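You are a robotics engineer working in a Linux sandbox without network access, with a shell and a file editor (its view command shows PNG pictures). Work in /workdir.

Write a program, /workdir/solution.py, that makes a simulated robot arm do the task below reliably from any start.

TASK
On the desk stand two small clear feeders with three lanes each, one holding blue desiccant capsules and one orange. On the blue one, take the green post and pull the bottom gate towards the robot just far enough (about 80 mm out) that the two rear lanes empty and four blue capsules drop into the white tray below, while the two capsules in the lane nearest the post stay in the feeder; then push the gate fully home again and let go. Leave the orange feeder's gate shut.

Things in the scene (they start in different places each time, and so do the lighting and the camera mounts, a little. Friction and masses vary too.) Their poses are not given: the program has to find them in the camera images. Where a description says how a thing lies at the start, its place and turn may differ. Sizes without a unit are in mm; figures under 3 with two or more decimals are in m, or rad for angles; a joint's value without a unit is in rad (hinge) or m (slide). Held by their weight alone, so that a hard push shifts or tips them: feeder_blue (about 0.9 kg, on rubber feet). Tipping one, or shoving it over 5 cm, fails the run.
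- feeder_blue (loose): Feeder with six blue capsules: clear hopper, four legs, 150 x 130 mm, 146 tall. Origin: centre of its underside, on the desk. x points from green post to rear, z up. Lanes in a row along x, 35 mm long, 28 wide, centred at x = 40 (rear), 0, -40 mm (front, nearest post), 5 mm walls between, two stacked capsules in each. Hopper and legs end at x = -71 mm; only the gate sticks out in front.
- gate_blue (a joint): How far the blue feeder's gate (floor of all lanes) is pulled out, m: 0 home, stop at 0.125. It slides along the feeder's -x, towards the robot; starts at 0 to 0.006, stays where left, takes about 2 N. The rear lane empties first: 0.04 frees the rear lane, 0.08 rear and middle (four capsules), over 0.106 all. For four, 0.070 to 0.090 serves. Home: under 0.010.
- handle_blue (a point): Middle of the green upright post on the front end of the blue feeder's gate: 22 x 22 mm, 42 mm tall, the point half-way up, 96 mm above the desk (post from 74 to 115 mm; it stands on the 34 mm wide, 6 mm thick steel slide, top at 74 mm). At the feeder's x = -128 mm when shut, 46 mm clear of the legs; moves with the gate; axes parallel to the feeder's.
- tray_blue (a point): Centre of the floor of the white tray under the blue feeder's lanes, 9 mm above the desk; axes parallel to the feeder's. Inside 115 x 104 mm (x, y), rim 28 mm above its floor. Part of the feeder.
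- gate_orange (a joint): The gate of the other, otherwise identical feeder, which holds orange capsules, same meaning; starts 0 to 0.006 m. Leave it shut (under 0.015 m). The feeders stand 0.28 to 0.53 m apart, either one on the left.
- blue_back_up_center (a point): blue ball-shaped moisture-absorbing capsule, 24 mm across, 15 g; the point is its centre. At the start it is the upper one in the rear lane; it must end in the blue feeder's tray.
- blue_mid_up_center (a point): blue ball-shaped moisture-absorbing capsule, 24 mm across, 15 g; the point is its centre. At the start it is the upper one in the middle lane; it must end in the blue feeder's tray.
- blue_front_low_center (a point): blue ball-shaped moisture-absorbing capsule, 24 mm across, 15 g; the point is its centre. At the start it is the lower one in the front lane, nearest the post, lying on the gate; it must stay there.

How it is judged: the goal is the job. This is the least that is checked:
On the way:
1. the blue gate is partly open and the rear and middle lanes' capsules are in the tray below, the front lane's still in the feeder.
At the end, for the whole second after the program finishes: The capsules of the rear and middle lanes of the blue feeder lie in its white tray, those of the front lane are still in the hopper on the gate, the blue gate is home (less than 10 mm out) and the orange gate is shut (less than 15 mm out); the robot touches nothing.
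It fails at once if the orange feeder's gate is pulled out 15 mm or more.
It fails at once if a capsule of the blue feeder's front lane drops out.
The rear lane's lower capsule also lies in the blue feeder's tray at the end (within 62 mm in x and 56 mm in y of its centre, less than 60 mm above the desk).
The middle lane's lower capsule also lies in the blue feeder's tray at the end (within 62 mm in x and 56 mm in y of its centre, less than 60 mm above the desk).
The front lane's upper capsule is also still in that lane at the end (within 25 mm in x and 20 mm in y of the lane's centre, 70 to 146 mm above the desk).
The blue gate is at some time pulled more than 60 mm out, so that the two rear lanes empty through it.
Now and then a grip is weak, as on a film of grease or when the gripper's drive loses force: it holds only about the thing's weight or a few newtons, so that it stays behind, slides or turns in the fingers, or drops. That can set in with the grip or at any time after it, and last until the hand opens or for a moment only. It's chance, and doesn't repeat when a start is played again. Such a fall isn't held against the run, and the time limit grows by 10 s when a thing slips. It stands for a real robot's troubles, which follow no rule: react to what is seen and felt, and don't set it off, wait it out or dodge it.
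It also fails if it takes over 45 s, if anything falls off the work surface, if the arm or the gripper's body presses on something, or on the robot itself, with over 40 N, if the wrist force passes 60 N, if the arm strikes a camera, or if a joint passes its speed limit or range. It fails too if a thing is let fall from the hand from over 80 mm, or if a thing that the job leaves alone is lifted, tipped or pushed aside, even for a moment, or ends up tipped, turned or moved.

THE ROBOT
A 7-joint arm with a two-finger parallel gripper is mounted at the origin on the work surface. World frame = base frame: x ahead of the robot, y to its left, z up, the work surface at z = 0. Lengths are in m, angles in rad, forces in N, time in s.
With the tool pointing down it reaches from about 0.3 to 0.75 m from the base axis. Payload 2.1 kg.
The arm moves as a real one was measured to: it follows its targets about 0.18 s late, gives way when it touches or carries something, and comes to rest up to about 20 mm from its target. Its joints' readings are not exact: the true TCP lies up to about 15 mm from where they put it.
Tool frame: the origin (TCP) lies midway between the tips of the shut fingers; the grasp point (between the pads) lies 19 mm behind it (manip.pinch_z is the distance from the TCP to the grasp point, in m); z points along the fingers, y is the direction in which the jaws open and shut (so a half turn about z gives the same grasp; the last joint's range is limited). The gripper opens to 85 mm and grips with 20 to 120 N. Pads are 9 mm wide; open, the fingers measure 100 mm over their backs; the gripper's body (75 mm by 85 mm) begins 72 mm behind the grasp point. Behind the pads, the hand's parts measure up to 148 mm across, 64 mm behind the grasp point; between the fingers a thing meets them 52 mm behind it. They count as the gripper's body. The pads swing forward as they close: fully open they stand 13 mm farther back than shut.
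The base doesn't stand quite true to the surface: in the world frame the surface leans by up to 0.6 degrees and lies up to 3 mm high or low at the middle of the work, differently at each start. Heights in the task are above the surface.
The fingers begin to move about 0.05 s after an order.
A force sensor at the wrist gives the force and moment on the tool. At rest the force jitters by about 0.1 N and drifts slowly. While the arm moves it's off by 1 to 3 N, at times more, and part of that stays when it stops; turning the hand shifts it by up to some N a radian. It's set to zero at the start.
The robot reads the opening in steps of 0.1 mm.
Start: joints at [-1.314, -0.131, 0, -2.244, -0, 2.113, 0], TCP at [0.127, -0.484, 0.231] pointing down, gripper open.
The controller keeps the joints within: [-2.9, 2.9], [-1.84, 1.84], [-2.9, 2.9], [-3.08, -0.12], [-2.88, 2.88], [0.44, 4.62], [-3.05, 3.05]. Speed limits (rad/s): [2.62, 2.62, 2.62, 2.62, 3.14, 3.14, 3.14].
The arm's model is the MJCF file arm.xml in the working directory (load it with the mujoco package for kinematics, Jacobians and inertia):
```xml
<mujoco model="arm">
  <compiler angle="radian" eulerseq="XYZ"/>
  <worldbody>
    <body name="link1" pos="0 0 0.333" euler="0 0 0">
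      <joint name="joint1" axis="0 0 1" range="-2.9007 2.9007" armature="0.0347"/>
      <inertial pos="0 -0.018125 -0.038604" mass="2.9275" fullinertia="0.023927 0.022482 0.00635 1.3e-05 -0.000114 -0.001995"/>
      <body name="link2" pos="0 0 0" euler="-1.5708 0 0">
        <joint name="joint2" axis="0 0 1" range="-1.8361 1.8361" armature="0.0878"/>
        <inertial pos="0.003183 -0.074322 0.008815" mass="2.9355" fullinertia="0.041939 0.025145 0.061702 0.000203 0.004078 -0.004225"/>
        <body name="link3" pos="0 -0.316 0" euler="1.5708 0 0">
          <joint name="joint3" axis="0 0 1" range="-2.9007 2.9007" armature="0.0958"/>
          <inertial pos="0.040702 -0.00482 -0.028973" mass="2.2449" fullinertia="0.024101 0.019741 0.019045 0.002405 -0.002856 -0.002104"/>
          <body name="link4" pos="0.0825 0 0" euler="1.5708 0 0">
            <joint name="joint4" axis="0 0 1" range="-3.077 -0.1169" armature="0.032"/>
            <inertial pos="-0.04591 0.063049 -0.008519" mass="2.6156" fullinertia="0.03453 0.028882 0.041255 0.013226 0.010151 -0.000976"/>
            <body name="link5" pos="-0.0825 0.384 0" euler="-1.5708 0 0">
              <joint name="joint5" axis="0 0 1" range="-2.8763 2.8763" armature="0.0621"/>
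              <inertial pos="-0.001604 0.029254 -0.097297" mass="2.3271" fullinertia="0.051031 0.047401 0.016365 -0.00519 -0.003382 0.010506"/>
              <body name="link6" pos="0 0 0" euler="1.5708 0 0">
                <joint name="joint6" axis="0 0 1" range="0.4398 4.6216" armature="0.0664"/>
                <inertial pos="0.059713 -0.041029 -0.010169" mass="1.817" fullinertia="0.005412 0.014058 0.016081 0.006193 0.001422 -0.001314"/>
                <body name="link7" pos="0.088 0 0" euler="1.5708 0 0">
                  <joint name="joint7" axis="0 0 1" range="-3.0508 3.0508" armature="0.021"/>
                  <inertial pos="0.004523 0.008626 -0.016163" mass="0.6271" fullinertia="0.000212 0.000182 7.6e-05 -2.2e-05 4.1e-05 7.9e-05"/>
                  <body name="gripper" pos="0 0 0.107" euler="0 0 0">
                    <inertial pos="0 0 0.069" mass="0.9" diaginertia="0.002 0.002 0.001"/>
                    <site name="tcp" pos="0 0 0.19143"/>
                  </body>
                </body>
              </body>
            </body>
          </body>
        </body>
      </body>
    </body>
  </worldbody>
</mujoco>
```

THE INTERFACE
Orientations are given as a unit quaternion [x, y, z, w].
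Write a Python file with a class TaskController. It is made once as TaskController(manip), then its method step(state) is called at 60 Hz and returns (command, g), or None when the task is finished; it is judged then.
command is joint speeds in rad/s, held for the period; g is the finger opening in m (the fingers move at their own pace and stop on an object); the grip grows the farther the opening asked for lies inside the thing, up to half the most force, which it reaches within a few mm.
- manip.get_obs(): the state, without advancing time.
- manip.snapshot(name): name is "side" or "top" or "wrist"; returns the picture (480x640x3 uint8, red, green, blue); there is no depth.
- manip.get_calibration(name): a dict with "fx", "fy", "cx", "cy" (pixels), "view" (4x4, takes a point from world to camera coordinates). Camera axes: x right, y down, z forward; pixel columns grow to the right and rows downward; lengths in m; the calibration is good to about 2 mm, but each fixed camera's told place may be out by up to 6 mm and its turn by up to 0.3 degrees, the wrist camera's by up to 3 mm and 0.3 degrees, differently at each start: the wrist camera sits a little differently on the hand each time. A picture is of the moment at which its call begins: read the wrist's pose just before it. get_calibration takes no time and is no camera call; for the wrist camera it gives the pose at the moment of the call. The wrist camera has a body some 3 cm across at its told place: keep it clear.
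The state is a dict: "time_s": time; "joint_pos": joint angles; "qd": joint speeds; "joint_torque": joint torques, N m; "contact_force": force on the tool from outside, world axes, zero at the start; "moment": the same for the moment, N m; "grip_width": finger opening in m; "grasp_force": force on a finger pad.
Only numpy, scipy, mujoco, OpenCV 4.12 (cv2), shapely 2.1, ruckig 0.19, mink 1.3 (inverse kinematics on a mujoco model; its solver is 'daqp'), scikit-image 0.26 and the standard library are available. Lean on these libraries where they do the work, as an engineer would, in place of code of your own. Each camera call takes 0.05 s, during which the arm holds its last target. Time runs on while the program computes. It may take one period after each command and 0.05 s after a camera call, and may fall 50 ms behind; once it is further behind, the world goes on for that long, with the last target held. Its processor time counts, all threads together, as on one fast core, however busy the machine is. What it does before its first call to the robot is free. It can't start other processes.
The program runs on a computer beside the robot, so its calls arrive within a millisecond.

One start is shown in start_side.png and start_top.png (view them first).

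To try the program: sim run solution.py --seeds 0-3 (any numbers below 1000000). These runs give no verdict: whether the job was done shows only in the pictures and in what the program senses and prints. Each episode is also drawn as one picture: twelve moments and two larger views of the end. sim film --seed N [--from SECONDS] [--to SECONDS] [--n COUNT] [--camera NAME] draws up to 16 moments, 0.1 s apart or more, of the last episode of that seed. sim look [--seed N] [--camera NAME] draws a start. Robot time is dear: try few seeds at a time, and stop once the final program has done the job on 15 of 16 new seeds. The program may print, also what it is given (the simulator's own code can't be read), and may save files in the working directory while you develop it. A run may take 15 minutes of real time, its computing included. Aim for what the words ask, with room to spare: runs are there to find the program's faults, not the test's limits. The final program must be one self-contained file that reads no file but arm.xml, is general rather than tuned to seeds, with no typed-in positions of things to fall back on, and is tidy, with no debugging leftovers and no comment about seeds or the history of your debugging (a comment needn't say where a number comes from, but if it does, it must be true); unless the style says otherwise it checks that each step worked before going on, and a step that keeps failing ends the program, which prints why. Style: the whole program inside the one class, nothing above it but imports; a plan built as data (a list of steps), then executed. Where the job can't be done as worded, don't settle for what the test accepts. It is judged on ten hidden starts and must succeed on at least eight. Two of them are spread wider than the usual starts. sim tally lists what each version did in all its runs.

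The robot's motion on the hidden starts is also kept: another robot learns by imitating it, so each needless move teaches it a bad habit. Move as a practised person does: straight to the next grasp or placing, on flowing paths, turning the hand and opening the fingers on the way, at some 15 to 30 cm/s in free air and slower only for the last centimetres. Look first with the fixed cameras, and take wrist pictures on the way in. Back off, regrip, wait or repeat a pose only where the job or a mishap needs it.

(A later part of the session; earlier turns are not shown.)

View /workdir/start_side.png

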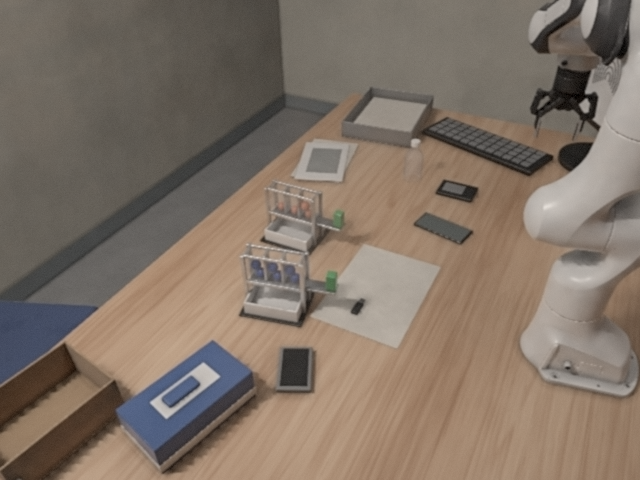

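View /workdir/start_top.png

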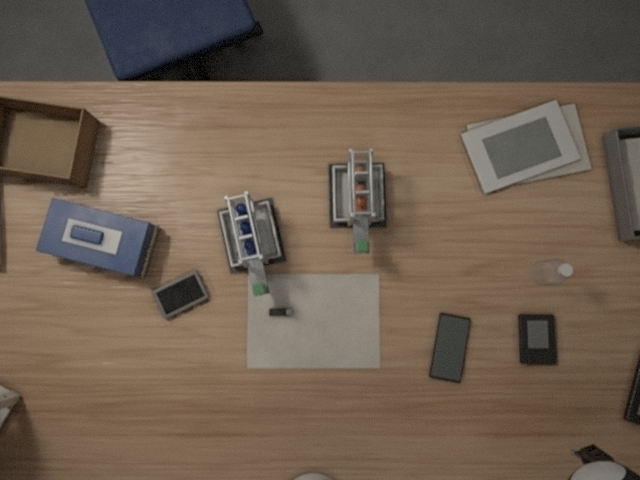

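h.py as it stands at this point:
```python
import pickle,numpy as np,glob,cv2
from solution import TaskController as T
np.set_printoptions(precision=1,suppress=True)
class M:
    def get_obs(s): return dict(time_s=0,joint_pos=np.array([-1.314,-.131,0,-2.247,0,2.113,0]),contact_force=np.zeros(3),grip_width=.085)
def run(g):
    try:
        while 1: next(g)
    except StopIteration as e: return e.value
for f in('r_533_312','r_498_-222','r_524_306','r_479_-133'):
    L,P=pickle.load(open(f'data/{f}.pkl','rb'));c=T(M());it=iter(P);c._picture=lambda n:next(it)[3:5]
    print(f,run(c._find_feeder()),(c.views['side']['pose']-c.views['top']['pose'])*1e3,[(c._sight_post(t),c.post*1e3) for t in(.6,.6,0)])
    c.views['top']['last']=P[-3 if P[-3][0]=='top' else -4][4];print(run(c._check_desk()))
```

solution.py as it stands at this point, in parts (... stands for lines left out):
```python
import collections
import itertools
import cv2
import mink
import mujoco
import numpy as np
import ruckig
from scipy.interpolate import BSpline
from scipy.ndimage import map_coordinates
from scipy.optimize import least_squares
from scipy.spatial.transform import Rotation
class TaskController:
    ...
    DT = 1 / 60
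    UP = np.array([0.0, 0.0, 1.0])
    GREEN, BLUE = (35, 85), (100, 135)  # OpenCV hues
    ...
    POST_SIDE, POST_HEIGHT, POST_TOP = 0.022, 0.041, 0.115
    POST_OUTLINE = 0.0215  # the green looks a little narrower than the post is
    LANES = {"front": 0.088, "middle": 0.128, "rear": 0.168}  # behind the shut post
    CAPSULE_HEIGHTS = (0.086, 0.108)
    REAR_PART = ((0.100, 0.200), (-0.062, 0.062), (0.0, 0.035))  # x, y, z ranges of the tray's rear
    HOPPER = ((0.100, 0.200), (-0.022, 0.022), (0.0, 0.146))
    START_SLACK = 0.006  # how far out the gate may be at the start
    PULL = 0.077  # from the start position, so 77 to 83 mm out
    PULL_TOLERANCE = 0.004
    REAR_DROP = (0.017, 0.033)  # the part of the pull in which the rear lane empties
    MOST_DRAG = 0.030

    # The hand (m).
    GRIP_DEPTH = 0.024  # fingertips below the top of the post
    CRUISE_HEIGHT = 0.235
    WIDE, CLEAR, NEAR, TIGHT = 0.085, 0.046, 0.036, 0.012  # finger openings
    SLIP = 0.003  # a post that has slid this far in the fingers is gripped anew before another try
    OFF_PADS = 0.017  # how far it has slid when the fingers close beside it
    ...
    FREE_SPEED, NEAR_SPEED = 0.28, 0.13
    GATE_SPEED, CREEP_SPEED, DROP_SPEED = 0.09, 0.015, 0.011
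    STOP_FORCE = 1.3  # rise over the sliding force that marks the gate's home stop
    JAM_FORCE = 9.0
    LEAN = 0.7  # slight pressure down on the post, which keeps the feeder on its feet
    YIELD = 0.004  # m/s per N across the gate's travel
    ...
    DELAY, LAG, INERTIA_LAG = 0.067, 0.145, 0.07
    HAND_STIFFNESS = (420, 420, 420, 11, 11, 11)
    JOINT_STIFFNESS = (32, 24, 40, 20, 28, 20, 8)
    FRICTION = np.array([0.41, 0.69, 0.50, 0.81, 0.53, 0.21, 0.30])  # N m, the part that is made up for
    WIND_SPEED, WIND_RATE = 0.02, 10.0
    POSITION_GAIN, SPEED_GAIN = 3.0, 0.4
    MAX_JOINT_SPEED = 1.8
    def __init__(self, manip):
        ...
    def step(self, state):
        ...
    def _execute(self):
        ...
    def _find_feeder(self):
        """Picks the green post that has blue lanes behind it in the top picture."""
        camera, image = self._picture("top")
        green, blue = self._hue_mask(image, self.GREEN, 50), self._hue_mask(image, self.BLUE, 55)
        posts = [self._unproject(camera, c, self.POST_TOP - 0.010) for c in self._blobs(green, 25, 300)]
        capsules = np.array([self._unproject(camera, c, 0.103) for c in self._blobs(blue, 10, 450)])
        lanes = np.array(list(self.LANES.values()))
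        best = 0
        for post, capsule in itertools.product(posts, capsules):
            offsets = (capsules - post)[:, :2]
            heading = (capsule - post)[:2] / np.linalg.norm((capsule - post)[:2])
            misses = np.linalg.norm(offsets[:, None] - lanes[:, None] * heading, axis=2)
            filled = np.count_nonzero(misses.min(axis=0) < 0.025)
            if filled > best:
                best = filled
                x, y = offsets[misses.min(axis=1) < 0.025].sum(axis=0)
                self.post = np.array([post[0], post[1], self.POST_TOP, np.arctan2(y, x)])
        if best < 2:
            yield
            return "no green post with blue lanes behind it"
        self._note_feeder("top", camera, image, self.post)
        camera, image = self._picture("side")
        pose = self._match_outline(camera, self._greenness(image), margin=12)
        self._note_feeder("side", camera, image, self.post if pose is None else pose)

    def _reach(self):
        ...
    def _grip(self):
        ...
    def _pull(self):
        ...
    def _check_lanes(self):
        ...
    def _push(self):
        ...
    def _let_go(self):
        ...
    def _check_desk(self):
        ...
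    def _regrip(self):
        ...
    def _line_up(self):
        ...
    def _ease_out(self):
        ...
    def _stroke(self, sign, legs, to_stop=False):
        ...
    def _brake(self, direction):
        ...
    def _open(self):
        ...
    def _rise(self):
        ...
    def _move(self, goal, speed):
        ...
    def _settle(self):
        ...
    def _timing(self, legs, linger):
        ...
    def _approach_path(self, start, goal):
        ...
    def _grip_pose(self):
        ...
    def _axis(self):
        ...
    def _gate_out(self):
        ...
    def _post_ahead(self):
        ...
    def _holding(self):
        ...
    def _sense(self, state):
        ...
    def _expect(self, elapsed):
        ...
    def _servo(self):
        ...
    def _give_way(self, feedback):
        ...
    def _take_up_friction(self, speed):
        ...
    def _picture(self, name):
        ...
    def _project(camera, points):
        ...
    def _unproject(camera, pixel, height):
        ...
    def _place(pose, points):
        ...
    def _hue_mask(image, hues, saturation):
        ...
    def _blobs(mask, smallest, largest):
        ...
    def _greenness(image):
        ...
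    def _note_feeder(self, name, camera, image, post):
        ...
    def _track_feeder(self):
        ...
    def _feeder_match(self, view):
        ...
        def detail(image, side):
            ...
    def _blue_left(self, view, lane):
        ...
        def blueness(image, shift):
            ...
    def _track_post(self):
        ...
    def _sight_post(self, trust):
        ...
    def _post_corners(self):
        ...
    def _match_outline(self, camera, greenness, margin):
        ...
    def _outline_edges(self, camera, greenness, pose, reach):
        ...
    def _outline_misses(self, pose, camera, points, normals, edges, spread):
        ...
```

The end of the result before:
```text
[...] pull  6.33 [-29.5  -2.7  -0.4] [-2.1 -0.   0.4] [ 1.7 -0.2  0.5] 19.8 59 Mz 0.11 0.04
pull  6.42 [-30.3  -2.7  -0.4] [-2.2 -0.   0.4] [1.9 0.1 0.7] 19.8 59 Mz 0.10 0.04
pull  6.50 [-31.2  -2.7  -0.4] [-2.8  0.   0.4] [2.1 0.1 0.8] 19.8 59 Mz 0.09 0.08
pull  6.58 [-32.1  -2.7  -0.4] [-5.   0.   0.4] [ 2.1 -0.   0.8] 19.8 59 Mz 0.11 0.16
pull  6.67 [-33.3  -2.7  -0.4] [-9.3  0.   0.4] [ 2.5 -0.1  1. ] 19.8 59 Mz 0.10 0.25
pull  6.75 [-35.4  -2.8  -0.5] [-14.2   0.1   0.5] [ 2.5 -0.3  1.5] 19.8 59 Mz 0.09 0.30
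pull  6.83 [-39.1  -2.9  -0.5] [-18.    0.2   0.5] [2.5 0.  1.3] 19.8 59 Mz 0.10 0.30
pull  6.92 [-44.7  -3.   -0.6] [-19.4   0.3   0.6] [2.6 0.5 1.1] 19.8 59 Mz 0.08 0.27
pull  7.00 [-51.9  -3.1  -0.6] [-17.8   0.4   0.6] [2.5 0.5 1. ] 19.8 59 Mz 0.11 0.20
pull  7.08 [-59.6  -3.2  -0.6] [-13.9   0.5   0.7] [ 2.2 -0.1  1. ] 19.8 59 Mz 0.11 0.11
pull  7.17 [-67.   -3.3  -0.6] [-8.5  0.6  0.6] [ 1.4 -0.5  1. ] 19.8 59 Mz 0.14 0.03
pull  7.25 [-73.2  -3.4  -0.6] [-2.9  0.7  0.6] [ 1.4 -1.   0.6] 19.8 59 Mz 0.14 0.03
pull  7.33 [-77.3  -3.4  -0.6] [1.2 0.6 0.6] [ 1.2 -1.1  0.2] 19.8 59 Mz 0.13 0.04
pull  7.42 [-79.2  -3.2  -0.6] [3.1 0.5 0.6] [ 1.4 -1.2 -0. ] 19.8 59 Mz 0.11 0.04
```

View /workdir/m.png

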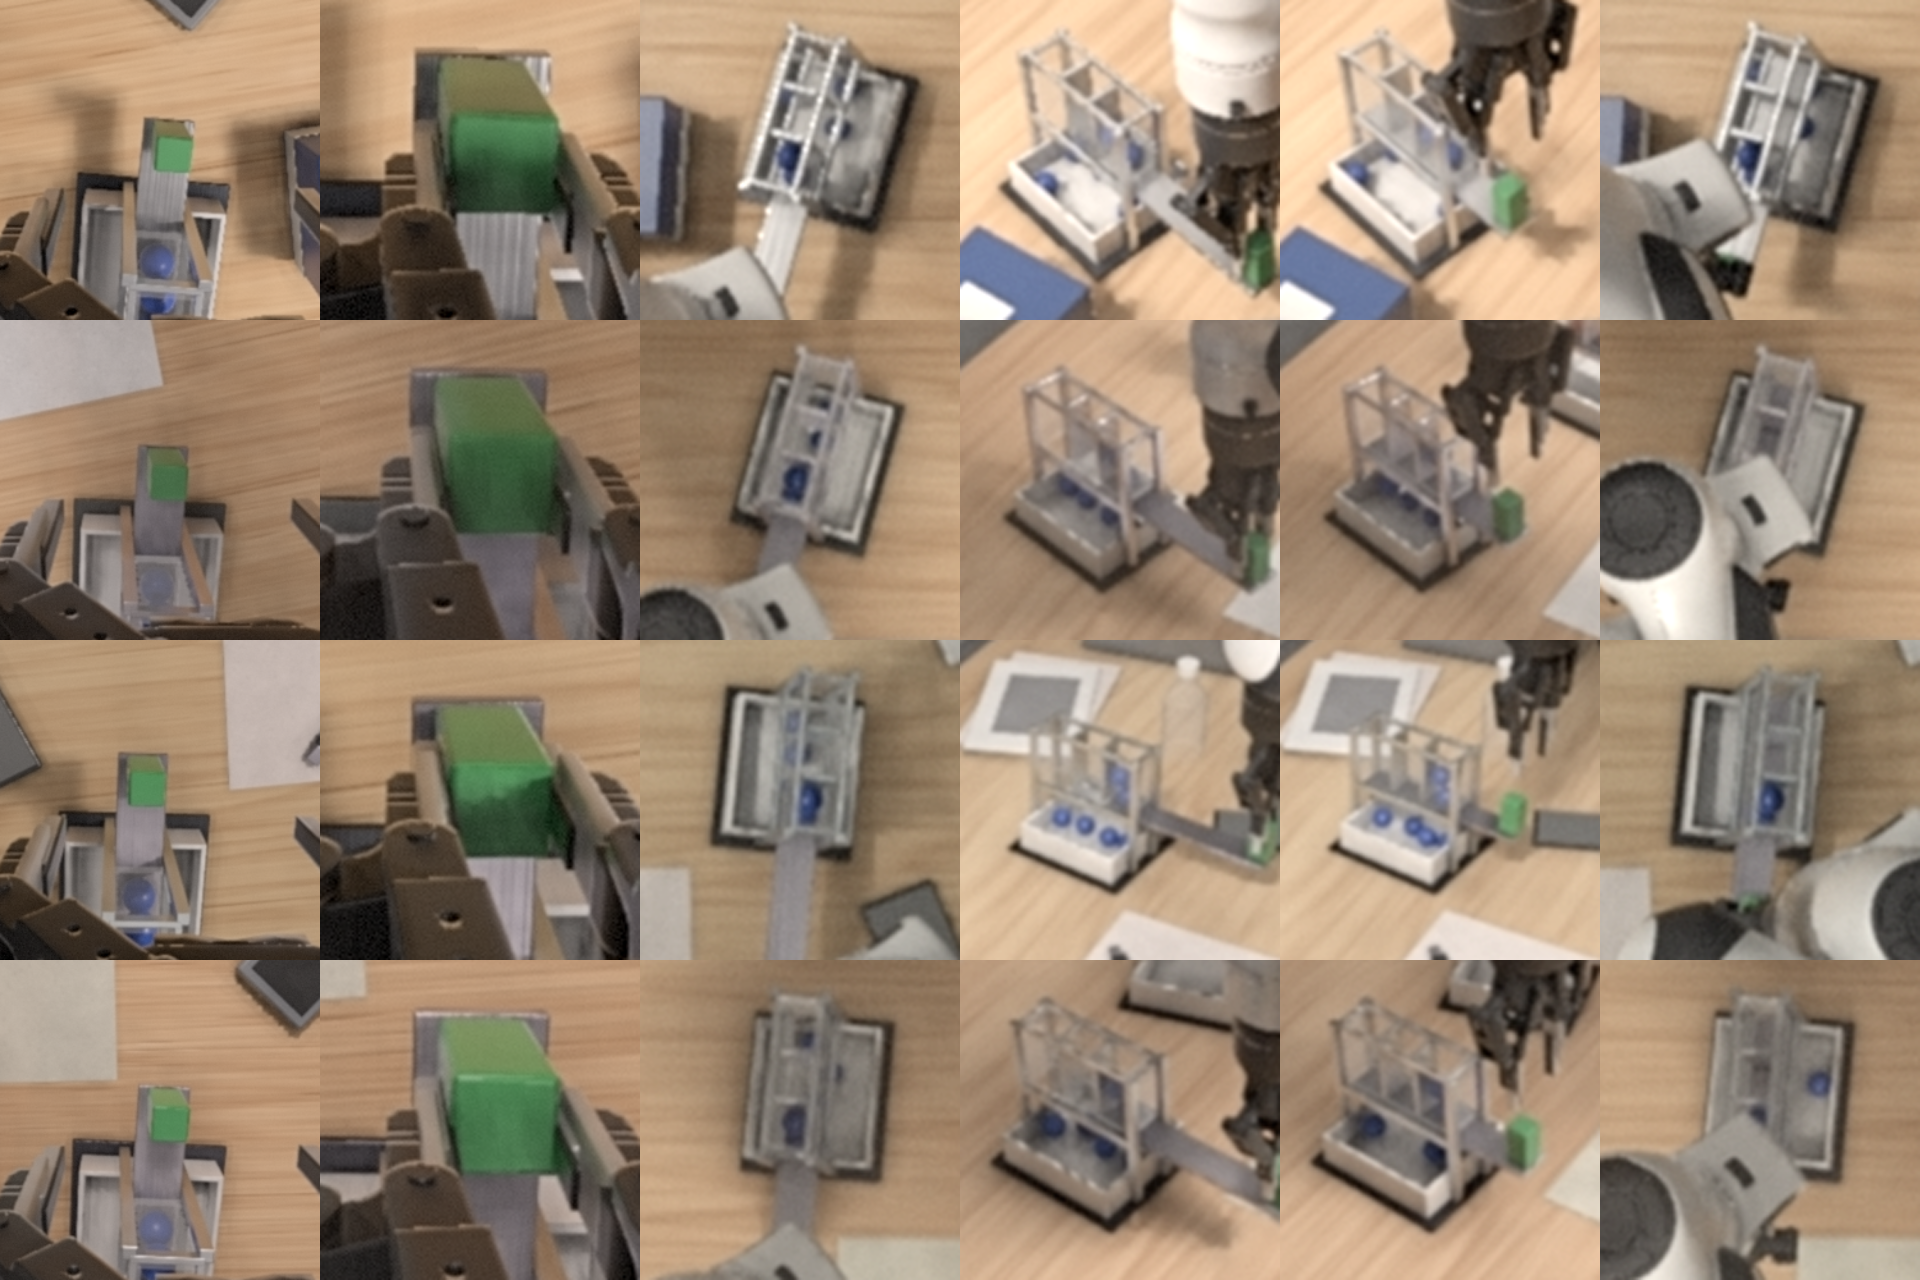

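```bash
cd /workdir; sed -i 's/PULL = 0.077  # from the start position, so 77 to 83 mm out/PULL = 0.075  # counted from the start position/; s/PULL_TOLERANCE = 0.004/PULL_TOLERANCE = 0.003/' solution.py
mkdir -p looks; for s in $(seq 100 159); do f=$(sim look --seed $s --camera top | cut -d' ' -f2); mv $f looks/$s.png; done
cat > i.py <<'E'
import pickle,numpy as np,glob,cv2
from solution import TaskController as T
cam=pickle.load(open(sorted(glob.glob('data/p_*'))[0],'rb'))['top'][0]
class M:
    def get_obs(s): return dict(time_s=0,joint_pos=np.array([-1.314,-.131,0,-2.247,0,2.113,0]),contact_force=np.zeros(3),grip_width=.085)
t=[];A=[]
for f in sorted(glob.glob('looks/*')):
    im=cv2.imread(f)[...,::-1].copy();c=T(M());c._picture=lambda n:(cam,im);bad=list(c._find_feeder())
    if bad: print(f,'FAIL')
    g=cv2.connectedComponentsWithStats(c._hue_mask(im,c.GREEN,50))[2][1:,4];b=cv2.connectedComponentsWithStats(c._hue_mask(im,c.BLUE,55))[2][1:,4]
    print(f,c.post.round(2),g[g>8],b[(b>8)&(b<200)]);A.append(c.post)
    a=c._project(cam,c._place(c.post,np.array([[0,0,-.01],[.2,0,-.01],[.09,0,0]])));im=im.copy();cv2.line(im,tuple(a[0].astype(int)),tuple(a[1].astype(int)),(255,0,0),1)
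    t.append(cv2.resize(cv2.getRectSubPix(im,(120,120),tuple(a[2])),(190,190)))
print(np.min(A,0),np.max(A,0))
cv2.imwrite('m.png',np.vstack([np.hstack(t[i:i+10]) for i in range(0,60,10)])[...,::-1])
E
python i.py
cat > slip.txt <<'E'

_C=TaskController
class TaskController(_C):
    EV=[['pull',.040,.018],['push',.030,.018]]
    def step(s,st):
        r=super().step(st)
        if r is None or not s.EV or not s.N.startswith(s.EV[0][0]): return r
        if getattr(s,'o',None) is None: s.o=s.hand.copy()
        d=np.linalg.norm((s.hand-s.o)[:2]);_,a,b=s.EV[0]
        if d>a+b: s.EV.pop(0);s.o=None
        elif d>a: return r[0],.025
        return r
E
cat solution.py wrap.txt slip.txt > dev2.py; sim run dev2.py --seeds 7
sed -i "s/EV=.*/EV=[['pull',.040,.008],['push',.030,.011]]/" dev2.py;  sim run dev2.py --seeds 8
```

View /workdir/m.png

```text
looks/100.png [ 0.57  0.3   0.12 -0.19] [121 143] [17  9 50]
looks/101.png [ 0.57 -0.12  0.12  0.05] [112 121] [ 80 107 131]
looks/102.png [ 0.49  0.3   0.12 -0.04] [107 150] [43 56 58]
looks/103.png [ 0.56 -0.21  0.12  0.21] [148 144] [68 87 92]
looks/104.png [ 0.56  0.2   0.12 -0.2 ] [127 117] [ 85 107 120]
looks/105.png [0.47 0.18 0.12 0.02] [127 180] [ 81  92 110]
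looks/106.png [ 0.61 -0.19  0.12  0.02] [125 117] [ 81 122 138  27]
looks/107.png [0.53 0.07 0.12 0.15] [106 128] [ 76 101 128]
looks/108.png [ 0.57  0.1   0.12 -0.11] [107 127] [ 76 102 122]
looks/109.png [ 0.53 -0.17  0.12 -0.12] [103  97] [ 80  97 109]
looks/110.png [ 0.52 -0.14  0.12  0.01] [114 107] [ 79 112 133]
looks/111.png [0.53 0.14 0.12 0.13] [125 124] [ 89 123 130]
looks/112.png [ 0.5   0.34  0.12 -0.22] [156 155] [45 44 44]
looks/113.png [0.53 0.11 0.12 0.08] [105 102] [ 45  66 109  96]
looks/114.png [ 0.5  -0.19  0.12  0.11] [126 125] [101 130 134]
looks/115.png [ 0.55 -0.29  0.12  0.19] [142 179] [74 79 89]
looks/116.png [0.49 0.31 0.12 0.35] [ 93 110] [52 66 74]
looks/117.png [ 0.49  0.25  0.12 -0.04] [148 124] [75 95 98]
looks/118.png [ 0.55 -0.23  0.12 -0.14] [140 139] [ 82 117 122]
looks/119.png [ 0.52  0.32  0.12 -0.12] [180 136] [24 20 46]
looks/120.png [0.52 0.12 0.12 0.12] [110 124] [ 90 124 136]
looks/121.png [0.46 0.13 0.12 0.08] [151 131] [39 28 46]
looks/122.png [ 0.5   0.17  0.12 -0.12] [109  94] [35 39 51]
looks/123.png [ 0.55 -0.14  0.12 -0.17] [116 111] [ 81 119 131]
looks/124.png [ 0.55 -0.19  0.12  0.15] [155 127] [ 84 101 107]
looks/125.png [ 0.51  0.14  0.12 -0.15] [ 84 120] [73 87 91]
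looks/126.png [0.53 0.13 0.12 0.3 ] [102 105] [ 67 103 109]
looks/127.png [0.46 0.1  0.12 0.25] [114 101] [59 64 85]
looks/128.png [ 0.52 -0.25  0.12 -0.07] [107 127] [70 83 90]
looks/129.png [ 0.52 -0.15  0.12  0.27] [126 130] [ 83 108 123  29]
looks/130.png [ 0.51 -0.21  0.12 -0.06] [121 121] [ 79 107  52 117 117]
looks/131.png [ 0.58  0.29  0.12 -0.15] [121  86] [43 47 48]
looks/132.png [ 0.51 -0.27  0.12  0.24] [154 109] [65 82 93]
looks/133.png [0.53 0.09 0.12 0.08] [90 89] [44 51 71]
looks/134.png [ 0.52 -0.11  0.12  0.17] [140  99] [47 28 23]
looks/135.png [0.51 0.18 0.12 0.33] [112 135] [61 78 96]
looks/136.png [ 0.5   0.09  0.12 -0.05] [129 100] [ 52  72 136]
looks/137.png [0.51 0.18 0.12 0.12] [122 141] [72 88 90]
looks/138.png [0.58 0.09 0.12 0.32] [100  99] [14 28]
looks/139.png [ 0.54  0.12  0.12 -0.26] [141 128] [58 44 83]
looks/140.png [ 0.52  0.37  0.12 -0.1 ] [ 97 129] [57 54 53]
looks/141.png [ 0.51 -0.17  0.12 -0.17] [110 129] [101 128 135]
looks/142.png [ 0.55 -0.11  0.12  0.31] [111 176] [ 83 106 124]
looks/143.png [0.46 0.2  0.12 0.14] [105 120] [60 81 90]
looks/144.png [ 0.46 -0.24  0.12 -0.23] [112 144] [40 43 68]
looks/145.png [ 0.49  0.22  0.12 -0.14] [132 159] [ 75  87 109]
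looks/146.png [ 0.56  0.09  0.12 -0.08] [127 114] [18 38]
looks/147.png [ 0.58 -0.15  0.12  0.05] [123 113] [ 74 118 113]
looks/148.png [ 0.49 -0.08  0.12  0.14] [130 129] [ 96 124 147]
looks/149.png [0.54 0.15 0.12 0.14] [113 100] [ 73 104 125]
looks/150.png [ 0.46  0.24  0.12 -0.07] [137 161] [ 77  89 110]
looks/151.png [ 0.52 -0.2   0.12  0.09] [113  85] [31 26 67]
looks/152.png [ 0.52 -0.28  0.12  0.03] [124 136] [62 68 67]
looks/153.png [0.51 0.21 0.12 0.23] [129 143] [39 67 85]
looks/154.png [ 0.53  0.35  0.12 -0.13] [153 173] [55 64 70]
looks/155.png [0.54 0.13 0.12 0.09] [127 144] [ 77 104 131]
looks/156.png [ 0.53 -0.06  0.12 -0.22] [102  94] [ 73 112 133]
looks/157.png [ 0.49 -0.12  0.12 -0.16] [112 129] [103 115 134]
looks/158.png [ 0.5  -0.21  0.12  0.07] [102 113] [58 78 94]
looks/159.png [ 0.58 -0.18  0.12 -0.11] [124 157] [69 90 98 45]
[ 0.45731779 -0.28608034  0.115      -0.25973172] [0.61432485 0.36730424 0.115      0.35018372]
seed 7: ran (19.23 s)
  peaks (forces smoothed over 0.04 s; joint_speed as a share of its limit): {'wrist_N': 4.55, 'joint_speed': 0.26}
  printed:
    0.00 find the blue feeder | None | out None ahead 310.1 w 85.4 Fmin [0. 0. 0.] Fmax [0. 0. 0.]
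       sight True [ 514.8  -58.   121.2 -150.2]
       sight True [ 514.2  -55.7  121.7 -156.6]
    4.35 reach for the post | None | out None ahead -0.4 w 36.0 Fmin [-2.7 -0.9 -1.1] Fmax [0.4 1.6 1. ]
    4.83 grip the post | None | out 0.0 ahead -1.8 w 19.5 Fmin [-1.5  0.  -0. ] Fmax [0.  2.8 3.4]
    7.87 pull the gate | the post slipped out of the fingers | out 53.2 ahead 22.8 w 12.0 Fmin [-1.3 -0.1 -1.2] Fmax [2.7 1.4 3. ]
    pull the gate: the post slipped out of the fingers
       feeder [('top', '0.92 -0.0', [1.04, 0.85, 0.68]), ('side', '0.82 -1.0', [1.01, 0.28, 0.01])]
    11.15 pull the gate | None | out 78.6 ahead 0.1 w 19.5 Fmin [-0.4  0.  -0.7] Fmax [2.6 1.4 1.3]
    11.32 see two lanes empty | None | out 78.6 ahead 0.1 w 19.5 Fmin [0. 0. 0.] Fmax [1.2 0.3 0.1]
    12.52 push the gate home | the post slipped out of the fingers | out 32.6 ahead -25.6 w 12.0 Fmin [-2.8 -1.5 -0.2] Fmax [1.8 0.2 1.9]
    push the gate home: the post slipped out of the fingers
       feeder [('top', '0.78 0.5', [0.12, 0.11, 0.14]), ('side', '0.84 -1.4', [0.89, 0.21, 0.16])]
    16.18 push the gate home | None | out -2.5 ahead 1.0 w 19.4 Fmin [-3.9 -1.  -0.4] Fmax [0.3 0.2 2.9]
    17.82 let go | None | out -2.5 ahead 15.3 w 46.0 Fmin [-3.9 -0.2 -0.9] Fmax [0.7 0.5 1.5]
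    17.83 see the desk free of capsules | None | out -2.5 ahead 15.3 w 46.0 Fmin [ 0.   0.  -0.2] Fmax [0.1 0.3 0. ]
    Done: two lanes emptied and the gate is home.
    file r_514_-55
seed 7 drawn, picture: /workdir/pics/film_19_7.png
1 run
seed 8: ran (19.5 s)
  peaks (forces smoothed over 0.04 s; joint_speed as a share of its limit): {'wrist_N': 4.71, 'joint_speed': 0.29}
  printed:
    0.00 find the blue feeder | None | out None ahead 499.5 w 85.4 Fmin [0. 0. 0.] Fmax [0. 0. 0.]
       sight True [529.8 175.2 116.9 161.8]
       sight True [528.2 176.8 117.5 158.1]
    5.03 reach for the post | None | out None ahead -0.8 w 36.0 Fmin [-0.6 -1.3 -1. ] Fmax [6.6 0.8 0.7]
    5.52 grip the post | None | out 0.0 ahead -1.8 w 19.8 Fmin [-1.4 -1.1 -0. ] Fmax [4.1 1.5 3.1]
       feeder [('top', '0.91 -0.5', [0.87, 0.93, 0.01]), ('side', '0.76 -0.4', [1.0, 1.2, -0.12])]
    8.77 pull the gate | the gate came only 66 mm out | out 66.0 ahead 10.1 w 19.8 Fmin [-0.8 -0.8 -1. ] Fmax [2.3 0.9 2.7]
    pull the gate: the gate came only 66 mm out
       feeder [('top', '0.87 -0.9', [0.97, 0.51, 0.03]), ('side', '0.61 -0.1', [1.03, 0.21, -0.11])]
    11.63 pull the gate | None | out 75.0 ahead -0.8 w 19.8 Fmin [ 0.  -0.1 -1.2] Fmax [2.1 1.  0. ]
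    11.80 see two lanes empty | None | out 75.0 ahead -0.3 w 19.8 Fmin [ 0.   0.  -0.5] Fmax [1.7 0.4 0. ]
       feeder [('top', '0.74 -0.5', [0.08, 0.14, 0.18]), ('side', '0.68 -0.4', [0.84, 0.28, 0.25])]
    13.98 push the gate home | the gate is still 4 mm out | out 3.7 ahead -11.3 w 19.2 Fmin [-2.5 -0.6 -0.3] Fmax [1.7 0.9 4.1]
    push the gate home: the gate is still 4 mm out
       feeder [('top', '0.79 -0.1', [0.08, 0.16, 0.17]), ('side', '0.67 -0.1', [0.89, 0.3, 0.26])]
    16.47 push the gate home | None | out -0.3 ahead 1.6 w 19.7 Fmin [-4.1 -0.9  0. ] Fmax [0.  0.  2.2]
    18.08 let go | None | out -0.3 ahead 16.9 w 46.0 Fmin [-4.  -0.5 -1.2] Fmax [0.7 0.4 1.5]
    18.10 see the desk free of capsules | None | out -0.3 ahead 17.1 w 46.0 Fmin [ 0.   0.  -0.5] Fmax [0.3 0.1 0. ]
    Done: two lanes emptied and the gate is home.
    file r_527_177
seed 8 drawn, picture: /workdir/pics/film_20_8.png
1 run
```

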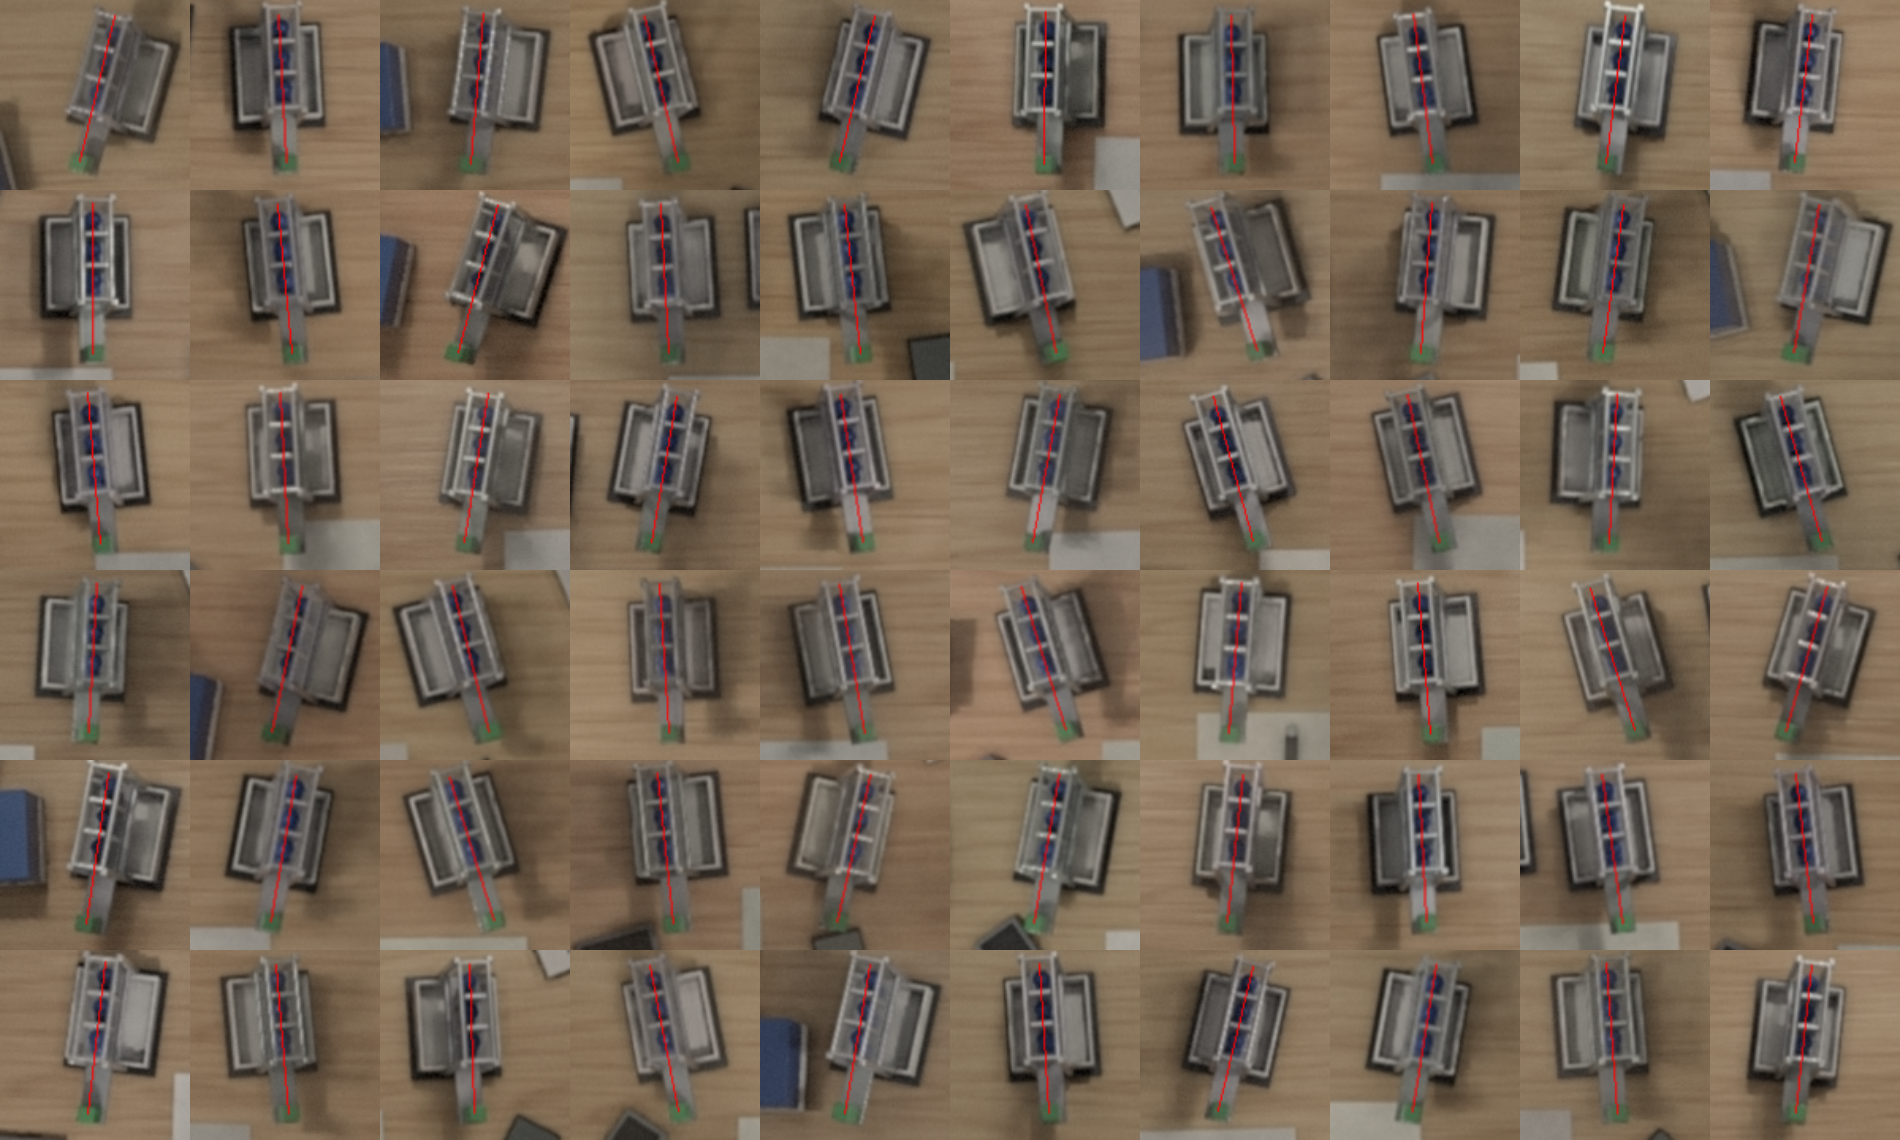

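```bash
cd /workdir; python - <<'E'
s=open('solution.py').read()
def R(a,b):
    global s
    assert a in s,a
    s=s.replace(a,b)
a=s.index("        green, blue = self._hue_mask(image, self.GREEN");b=s.index("""        self._note_feeder("top", camera""")
s=s[:a]+'''        _, green, blue = cv2.split(cv2.GaussianBlur(image, (0, 0), 1.0).astype(np.float32))
        blueness = cv2.GaussianBlur(np.maximum(blue - green, 0.0) / (green + 20), (0, 0), 2.5)
        spots = np.array([[(x, y, 0.0) for x in self.LANES.values()] for y in (0.0, -0.04, 0.04)])
        best, found = 0.02, None
        for blob in self._blobs(self._hue_mask(image, self.GREEN, 50), 25, 400):
            post = self._unproject(camera, blob, self.POST_TOP - 0.010)
            yaws = np.arange(-1.2, 1.2, 0.01)
            pixels = self._project(camera, np.array([self._place(np.append(post, yaw), spots) for yaw in yaws]))
            seen = map_coordinates(blueness, [pixels[..., 1], pixels[..., 0]], order=1)
            scores = np.median(seen[:, 0] - seen[:, 1:].max(axis=1), axis=1)
            if scores.max() > best:
                best = scores.max()
                found = np.array([*post[:2], self.POST_TOP, yaws[scores > 0.6 * best].mean()])
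        if found is None:
            yield
            return "no green post with blue lanes behind it"
        self.post = found
'''+s[b:]
R("> 0.55:","> 0.7:")
open('solution.py','w').write(s)
open('sol_dbg.py','w').write(s.replace("            if scores.max() > best:","            self.dbg=getattr(self,'dbg',[])+[round(float(scores.max()),3)]\n            if scores.max() > best:"))
s=open('i.py').read().replace("from solution","from sol_dbg").replace("g[g>8],b[(b>8)&(b<200)]","sorted(c.dbg)")
open('i.py','w').write(s)
E
python i.py; python h.py
```

```text
looks/100.png [ 0.57  0.3   0.12 -0.19] [0.0, 0.083]
looks/101.png [ 0.57 -0.12  0.12  0.06] [0.0, 0.184]
looks/102.png [ 0.49  0.3   0.12 -0.05] [0.0, 0.159]
looks/103.png [ 0.56 -0.21  0.12  0.22] [0.0, 0.131]
looks/104.png [ 0.56  0.2   0.12 -0.2 ] [0.0, 0.292]
looks/105.png [0.47 0.18 0.12 0.02] [0.0, 0.218]
looks/106.png [ 0.61 -0.19  0.12  0.03] [0.0, 0.238]
looks/107.png [0.53 0.07 0.12 0.15] [0.0, 0.282]
looks/108.png [ 0.57  0.1   0.12 -0.11] [0.0, 0.179]
looks/109.png [ 0.53 -0.17  0.12 -0.11] [0.0, 0.264]
looks/110.png [ 0.52 -0.14  0.12  0.02] [0.0, 0.262]
looks/111.png [0.53 0.14 0.12 0.13] [0.0, 0.263]
looks/112.png [ 0.5   0.34  0.12 -0.22] [0.0, 0.101]
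looks/113.png [0.53 0.11 0.12 0.07] [0.0, 0.171]
looks/114.png [ 0.5  -0.19  0.12  0.11] [0.0, 0.325]
looks/115.png [ 0.55 -0.29  0.12  0.2 ] [0.0, 0.104]
looks/116.png [0.49 0.31 0.12 0.35] [0.0, 0.118]
looks/117.png [ 0.49  0.25  0.12 -0.05] [0.0, 0.188]
looks/118.png [ 0.55 -0.23  0.12 -0.13] [0.0, 0.19]
looks/119.png [ 0.52  0.32  0.12 -0.14] [0.0, 0.064]
looks/120.png [0.52 0.12 0.12 0.12] [0.0, 0.346]
looks/121.png [0.46 0.13 0.12 0.08] [0.0, 0.118]
looks/122.png [ 0.5   0.17  0.12 -0.12] [0.0, 0.17]
looks/123.png [ 0.55 -0.14  0.12 -0.16] [0.0, 0.26]
looks/124.png [ 0.55 -0.19  0.12  0.16] [0.0, 0.162]
looks/125.png [ 0.51  0.14  0.12 -0.15] [0.0, 0.177]
looks/126.png [0.53 0.13 0.12 0.3 ] [0.0, 0.25]
looks/127.png [0.46 0.1  0.12 0.24] [0.0, 0.155]
looks/128.png [ 0.52 -0.25  0.12 -0.06] [0.0, 0.225]
looks/129.png [ 0.52 -0.15  0.12  0.28] [0.0, 0.292]
looks/130.png [ 0.51 -0.21  0.12 -0.05] [0.0, 0.259]
looks/131.png [ 0.58  0.29  0.12 -0.16] [0.0, 0.154]
looks/132.png [ 0.51 -0.27  0.12  0.25] [0.0, 0.166]
looks/133.png [0.53 0.09 0.12 0.08] [0.0, 0.179]
looks/134.png [ 0.52 -0.11  0.12  0.18] [0.0, 0.169]
looks/135.png [0.51 0.18 0.12 0.34] [0.0, 0.226]
looks/136.png [ 0.5   0.09  0.12 -0.05] [0.0, 0.184]
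looks/137.png [0.51 0.18 0.12 0.12] [0.0, 0.241]
looks/138.png [0.58 0.09 0.12 0.31] [0.0, 0.091]
looks/139.png [ 0.54  0.12  0.12 -0.26] [0.0, 0.128]
looks/140.png [ 0.52  0.37  0.12 -0.11] [0.0, 0.065]
looks/141.png [ 0.51 -0.17  0.12 -0.16] [0.0, 0.241]
looks/142.png [ 0.55 -0.11  0.12  0.32] [0.0, 0.157]
looks/143.png [0.46 0.2  0.12 0.13] [0.0, 0.152]
looks/144.png [ 0.46 -0.24  0.12 -0.23] [0.0, 0.103]
looks/145.png [ 0.49  0.22  0.12 -0.14] [0.0, 0.151]
looks/146.png [ 0.56  0.09  0.12 -0.08] [0.0, 0.048]
looks/147.png [ 0.58 -0.15  0.12  0.06] [0.0, 0.245]
looks/148.png [ 0.49 -0.08  0.12  0.14] [0.0, 0.319]
looks/149.png [0.54 0.15 0.12 0.14] [0.0, 0.26]
looks/150.png [ 0.46  0.24  0.12 -0.08] [0.0, 0.178]
looks/151.png [ 0.52 -0.2   0.12  0.1 ] [0.0, 0.092]
looks/152.png [ 0.52 -0.28  0.12  0.03] [0.0, 0.17]
looks/153.png [0.51 0.21 0.12 0.22] [0.0, 0.12]
looks/154.png [0.53 0.35 0.12 0.33] [0.0, 0.141]
looks/155.png [0.54 0.13 0.12 0.08] [0.0, 0.186]
looks/156.png [ 0.53 -0.06  0.12 -0.22] [0.0, 0.272]
looks/157.png [ 0.49 -0.12  0.12 -0.16] [0.0, 0.337]
looks/158.png [ 0.5  -0.21  0.12  0.09] [0.0, 0.147]
looks/159.png [ 0.58 -0.18  0.12 -0.1 ] [0.0, 0.213]
[ 0.45731779 -0.28608034  0.115      -0.265     ] [0.61432485 0.36730424 0.115      0.345     ]
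r_533_312 None [-9.5  3.2  0.   0. ] [(True, array([ 529.4,  307.7,  122.1, -244.5])), (True, array([ 527.5,  310. ,  122.9, -277.4])), (True, array([ 527.2,  313.1,  122.9, -277.4]))]
None
r_498_-222 None [ 0. -0.  0.  0.] [(True, array([ 499.5, -224.4,  115.7,  243.2])), (True, array([ 499.8, -222.2,  115.2,  243.4])), (True, array([ 500.8, -222.6,  115.2,  243.4]))]
None
r_524_306 None [3.8 8.4 0.  0. ] [(True, array([ 521.9,  302.5,  115.7, -241.1])), (True, array([ 520.9,  304. ,  114.3, -263.8])), (True, array([ 520.4,  307.3,  114.3, -263.8]))]
a capsule has bounced out of the tray
r_479_-133 None [-5.8 11.9  0.   0. ] [(True, array([ 473.8, -141.1,  114.1,   49.9])), (True, array([ 473.6, -138.3,  114.2,   30.9])), (True, array([ 474.1, -135.7,  114.2,   30.9]))]
None
```

```bash
cd /workdir; python i.py > before.txt; python - <<'E'
s=open('solution.py').read()
def R(a,b):
    global s
    assert a in s,a
    s=s.replace(a,b)
R("""        blueness = cv2.GaussianBlur(np.maximum(blue - green, 0.0) / (green + 20), (0, 0), 2.5)
        spots = np.array([[(x, y, 0.0) for x in self.LANES.values()] for y in (0.0, -0.04, 0.04)])
""","""        large = cv2.morphologyEx(self._hue_mask(image, self.BLUE, 30), cv2.MORPH_OPEN, np.ones((19, 19), np.uint8))
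        small = cv2.dilate(large, np.ones((25, 25), np.uint8)) == 0
        blueness = cv2.GaussianBlur(small * np.maximum(blue - green, 0.0) / (green + 20), (0, 0), 2.5)
        spots = np.array([(x, 0.0, 0.0) for x in self.LANES.values()])
""") if 0 else None
R("""        blueness = cv2.GaussianBlur(np.maximum(blue - green, 0.0) / (green + 20), (0, 0), 2.5)
        spots = np.array([[(x, y, 0.0) for x in self.LANES.values()] for y in (0.0, -0.04, 0.04)])
""","""        _, labels, stats, _ = cv2.connectedComponentsWithStats(self._hue_mask(image, self.BLUE, 45))
        too_large = (stats[labels, cv2.CC_STAT_AREA] > 800) & (labels > 0)
        allowed = cv2.dilate(too_large.astype(np.uint8), np.ones((11, 11), np.uint8)) == 0
        blueness = cv2.GaussianBlur(allowed * np.maximum(blue - green, 0.0) / (green + 20), (0, 0), 2.5)
        lanes = np.array([(x, 0.0, 0.0) for x in self.LANES.values()])
        yaws = np.arange(-1.2, 1.2, 0.01)
""")
R("            yaws = np.arange(-1.2, 1.2, 0.01)\n            pixels","            pixels")
R("yaw), spots)","yaw), lanes)")
R("""            seen = map_coordinates(blueness, [pixels[..., 1], pixels[..., 0]], order=1)
            scores = np.median(seen[:, 0] - seen[:, 1:].max(axis=1), axis=1)
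""","""            scores = np.median(map_coordinates(blueness, [pixels[..., 1], pixels[..., 0]], order=1), axis=1)
""")
R("""                found = np.array([*post[:2], self.POST_TOP, yaws[scores > 0.6 * best].mean()])""","""                peak = (scores > 0.6 * best) & (np.abs(yaws - yaws[scores.argmax()]) < 0.15)
                found = np.array([*post[:2], self.POST_TOP, yaws[peak].mean()])""")
R("best, found = 0.02, None","best, found = 0.015, None")
open('solution.py','w').write(s)
open('sol_dbg.py','w').write(s.replace("            if scores.max() > best:","            self.dbg=getattr(self,'dbg',[])+[round(float(scores.max()),3),round(float(scores[abs(yaws-yaws[scores.argmax()])>.2].max()),3)]\n            if scores.max() > best:"))
E
python i.py > after.txt; paste <(cut -d']' -f1 before.txt) <(cut -d' ' -f2- after.txt); python h.py
```

```text
looks/100.png [ 0.57  0.3   0.12 -0.19	[ 0.57  0.3   0.12 -0.19] [0.0, 0.0, 0.0, 0.083]
looks/101.png [ 0.57 -0.12  0.12  0.06	[ 0.57 -0.12  0.12  0.06] [0.0, 0.0, 0.001, 0.184]
looks/102.png [ 0.49  0.3   0.12 -0.05	[ 0.49  0.3   0.12 -0.05] [0.0, 0.0, 0.002, 0.159]
looks/103.png [ 0.56 -0.21  0.12  0.22	[ 0.56 -0.21  0.12  0.22] [0.0, 0.0, 0.0, 0.131]
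looks/104.png [ 0.56  0.2   0.12 -0.2 	[ 0.56  0.2   0.12 -0.2 ] [0.0, 0.0, 0.001, 0.292]
looks/105.png [0.47 0.18 0.12 0.02	[0.47 0.18 0.12 0.02] [0.0, 0.0, 0.0, 0.218]
looks/106.png [ 0.61 -0.19  0.12  0.03	[ 0.61 -0.19  0.12  0.03] [0.0, 0.0, 0.001, 0.238]
looks/107.png [0.53 0.07 0.12 0.15	[0.53 0.07 0.12 0.15] [0.0, 0.0, 0.001, 0.282]
looks/108.png [ 0.57  0.1   0.12 -0.11	[ 0.57  0.1   0.12 -0.11] [0.0, 0.0, 0.001, 0.179]
looks/109.png [ 0.53 -0.17  0.12 -0.11	[ 0.53 -0.17  0.12 -0.11] [0.0, 0.0, 0.001, 0.264]
looks/110.png [ 0.52 -0.14  0.12  0.02	[ 0.52 -0.14  0.12  0.02] [0.0, 0.0, 0.0, 0.262]
looks/111.png [0.53 0.14 0.12 0.13	[0.53 0.14 0.12 0.13] [0.0, 0.0, 0.001, 0.263]
looks/112.png [ 0.5   0.34  0.12 -0.22	[ 0.5   0.34  0.12 -0.22] [0.0, 0.0, 0.0, 0.101]
looks/113.png [0.53 0.11 0.12 0.07	[0.53 0.11 0.12 0.07] [0.0, 0.0, 0.0, 0.171]
looks/114.png [ 0.5  -0.19  0.12  0.11	[ 0.5  -0.19  0.12  0.11] [0.0, 0.0, 0.001, 0.325]
looks/115.png [ 0.55 -0.29  0.12  0.2 	[ 0.55 -0.29  0.12  0.2 ] [0.0, 0.0, 0.0, 0.104]
looks/116.png [0.49 0.31 0.12 0.35	[0.49 0.31 0.12 0.35] [0.0, 0.0, 0.0, 0.118]
looks/117.png [ 0.49  0.25  0.12 -0.05	[ 0.49  0.25  0.12 -0.05] [0.0, 0.0, 0.0, 0.188]
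looks/118.png [ 0.55 -0.23  0.12 -0.13	[ 0.55 -0.23  0.12 -0.13] [0.0, 0.0, 0.0, 0.19]
looks/119.png [ 0.52  0.32  0.12 -0.14	[ 0.52  0.32  0.12 -0.14] [0.0, 0.0, 0.006, 0.064]
looks/120.png [0.52 0.12 0.12 0.12	[0.52 0.12 0.12 0.12] [0.0, 0.0, 0.003, 0.346]
looks/121.png [0.46 0.13 0.12 0.08	[0.46 0.13 0.12 0.08] [0.0, 0.0, 0.0, 0.118]
looks/122.png [ 0.5   0.17  0.12 -0.12	[ 0.5   0.17  0.12 -0.12] [0.0, 0.0, 0.0, 0.17]
looks/123.png [ 0.55 -0.14  0.12 -0.16	[ 0.55 -0.14  0.12 -0.16] [0.0, 0.0, 0.001, 0.26]
looks/124.png [ 0.55 -0.19  0.12  0.16	[ 0.55 -0.19  0.12  0.16] [0.0, 0.0, 0.001, 0.162]
looks/125.png [ 0.51  0.14  0.12 -0.15	[ 0.51  0.14  0.12 -0.15] [0.0, 0.0, 0.0, 0.177]
looks/126.png [0.53 0.13 0.12 0.3 	[0.53 0.13 0.12 0.3 ] [0.0, 0.0, 0.001, 0.25]
looks/127.png [0.46 0.1  0.12 0.24	[0.46 0.1  0.12 0.24] [0.0, 0.0, 0.0, 0.155]
looks/128.png [ 0.52 -0.25  0.12 -0.06	[ 0.52 -0.25  0.12 -0.06] [0.0, 0.0, 0.0, 0.225]
looks/129.png [ 0.52 -0.15  0.12  0.28	[ 0.52 -0.15  0.12  0.28] [0.0, 0.0, 0.002, 0.292]
looks/130.png [ 0.51 -0.21  0.12 -0.05	[ 0.51 -0.21  0.12 -0.05] [0.0, 0.0, 0.001, 0.259]
looks/131.png [ 0.58  0.29  0.12 -0.16	[ 0.58  0.29  0.12 -0.16] [0.0, 0.0, 0.001, 0.154]
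looks/132.png [ 0.51 -0.27  0.12  0.25	[ 0.51 -0.27  0.12  0.25] [0.0, 0.0, 0.0, 0.166]
looks/133.png [0.53 0.09 0.12 0.08	[0.53 0.09 0.12 0.08] [0.0, 0.0, 0.0, 0.179]
looks/134.png [ 0.52 -0.11  0.12  0.18	[ 0.52 -0.11  0.12  0.18] [0.0, 0.0, 0.0, 0.169]
looks/135.png [0.51 0.18 0.12 0.34	[0.51 0.18 0.12 0.34] [0.0, 0.0, 0.001, 0.226]
looks/136.png [ 0.5   0.09  0.12 -0.05	[ 0.5   0.09  0.12 -0.05] [0.0, 0.0, 0.0, 0.184]
looks/137.png [0.51 0.18 0.12 0.12	[0.51 0.18 0.12 0.12] [0.0, 0.0, 0.0, 0.241]
looks/138.png [0.58 0.09 0.12 0.31	[0.58 0.09 0.12 0.31] [0.0, 0.0, 0.0, 0.091]
looks/139.png [ 0.54  0.12  0.12 -0.26	[ 0.54  0.12  0.12 -0.26] [0.0, 0.0, 0.0, 0.128]
looks/140.png [ 0.52  0.37  0.12 -0.11	[ 0.52  0.37  0.12 -0.11] [0.0, 0.0, 0.001, 0.065]
looks/141.png [ 0.51 -0.17  0.12 -0.16	[ 0.51 -0.17  0.12 -0.16] [0.0, 0.0, 0.002, 0.241]
looks/142.png [ 0.55 -0.11  0.12  0.32	[ 0.55 -0.11  0.12  0.32] [0.0, 0.0, 0.0, 0.157]
looks/143.png [0.46 0.2  0.12 0.13	[0.46 0.2  0.12 0.13] [0.0, 0.0, 0.0, 0.152]
looks/144.png [ 0.46 -0.24  0.12 -0.23	[ 0.46 -0.24  0.12 -0.23] [0.0, 0.0, 0.0, 0.103]
looks/145.png [ 0.49  0.22  0.12 -0.14	[ 0.49  0.22  0.12 -0.14] [0.0, 0.0, 0.0, 0.151]
looks/146.png [ 0.56  0.09  0.12 -0.08	[ 0.56  0.09  0.12 -0.08] [0.0, 0.0, 0.0, 0.048]
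looks/147.png [ 0.58 -0.15  0.12  0.06	[ 0.58 -0.15  0.12  0.06] [0.0, 0.0, 0.001, 0.245]
looks/148.png [ 0.49 -0.08  0.12  0.14	[ 0.49 -0.08  0.12  0.14] [0.0, 0.0, 0.003, 0.319]
looks/149.png [0.54 0.15 0.12 0.14	[0.54 0.15 0.12 0.14] [0.0, 0.0, 0.002, 0.26]
looks/150.png [ 0.46  0.24  0.12 -0.08	[ 0.46  0.24  0.12 -0.08] [0.0, 0.0, 0.0, 0.178]
looks/151.png [ 0.52 -0.2   0.12  0.1 	[ 0.52 -0.2   0.12  0.1 ] [0.0, 0.0, 0.0, 0.092]
looks/152.png [ 0.52 -0.28  0.12  0.03	[ 0.52 -0.28  0.12  0.03] [0.0, 0.0, 0.0, 0.17]
looks/153.png [0.51 0.21 0.12 0.22	[0.51 0.21 0.12 0.22] [0.0, 0.0, 0.0, 0.12]
looks/154.png [0.53 0.35 0.12 0.33	[ 0.53  0.35  0.12 -0.14] [0.0, 0.0, 0.009, 0.126]
looks/155.png [0.54 0.13 0.12 0.08	[0.54 0.13 0.12 0.08] [0.0, 0.0, 0.001, 0.186]
looks/156.png [ 0.53 -0.06  0.12 -0.22	[ 0.53 -0.06  0.12 -0.22] [0.0, 0.0, 0.002, 0.272]
looks/157.png [ 0.49 -0.12  0.12 -0.16	[ 0.49 -0.12  0.12 -0.16] [0.0, 0.0, 0.001, 0.337]
looks/158.png [ 0.5  -0.21  0.12  0.09	[ 0.5  -0.21  0.12  0.09] [0.0, 0.0, 0.0, 0.147]
looks/159.png [ 0.58 -0.18  0.12 -0.1 	[ 0.58 -0.18  0.12 -0.1 ] [0.0, 0.0, 0.0, 0.213]
[ 0.45731779 -0.28608034  0.115      -0.265     	0.45731779 -0.28608034  0.115      -0.265     ] [0.61432485 0.36730424 0.115      0.345     ]
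r_533_312 None [-9.5  3.2  0.   0. ] [(True, array([ 529.4,  307.8,  122. , -292. ])), (True, array([ 527.5,  310. ,  123. , -300.6])), (True, array([ 527.1,  313.1,  123. , -300.6]))]
None
r_498_-222 None [ 0. -0.  0.  0.] [(True, array([ 499.5, -224.4,  115.7,  243.2])), (True, array([ 499.8, -222.2,  115.2,  243.4])), (True, array([ 500.8, -222.6,  115.2,  243.4]))]
None
r_524_306 None [3.8 8.4 0.  0. ] [(True, array([ 521.9,  302.5,  115.7, -241.1])), (True, array([ 520.9,  304. ,  114.3, -263.8])), (True, array([ 520.4,  307.3,  114.3, -263.8]))]
a capsule has bounced out of the tray
r_479_-133 None [-5.8 11.9  0.   0. ] [(True, array([ 473.8, -141.1,  114.1,   49.9])), (True, array([ 473.6, -138.3,  114.2,   30.9])), (True, array([ 474.1, -135.7,  114.2,   30.9]))]
None
```

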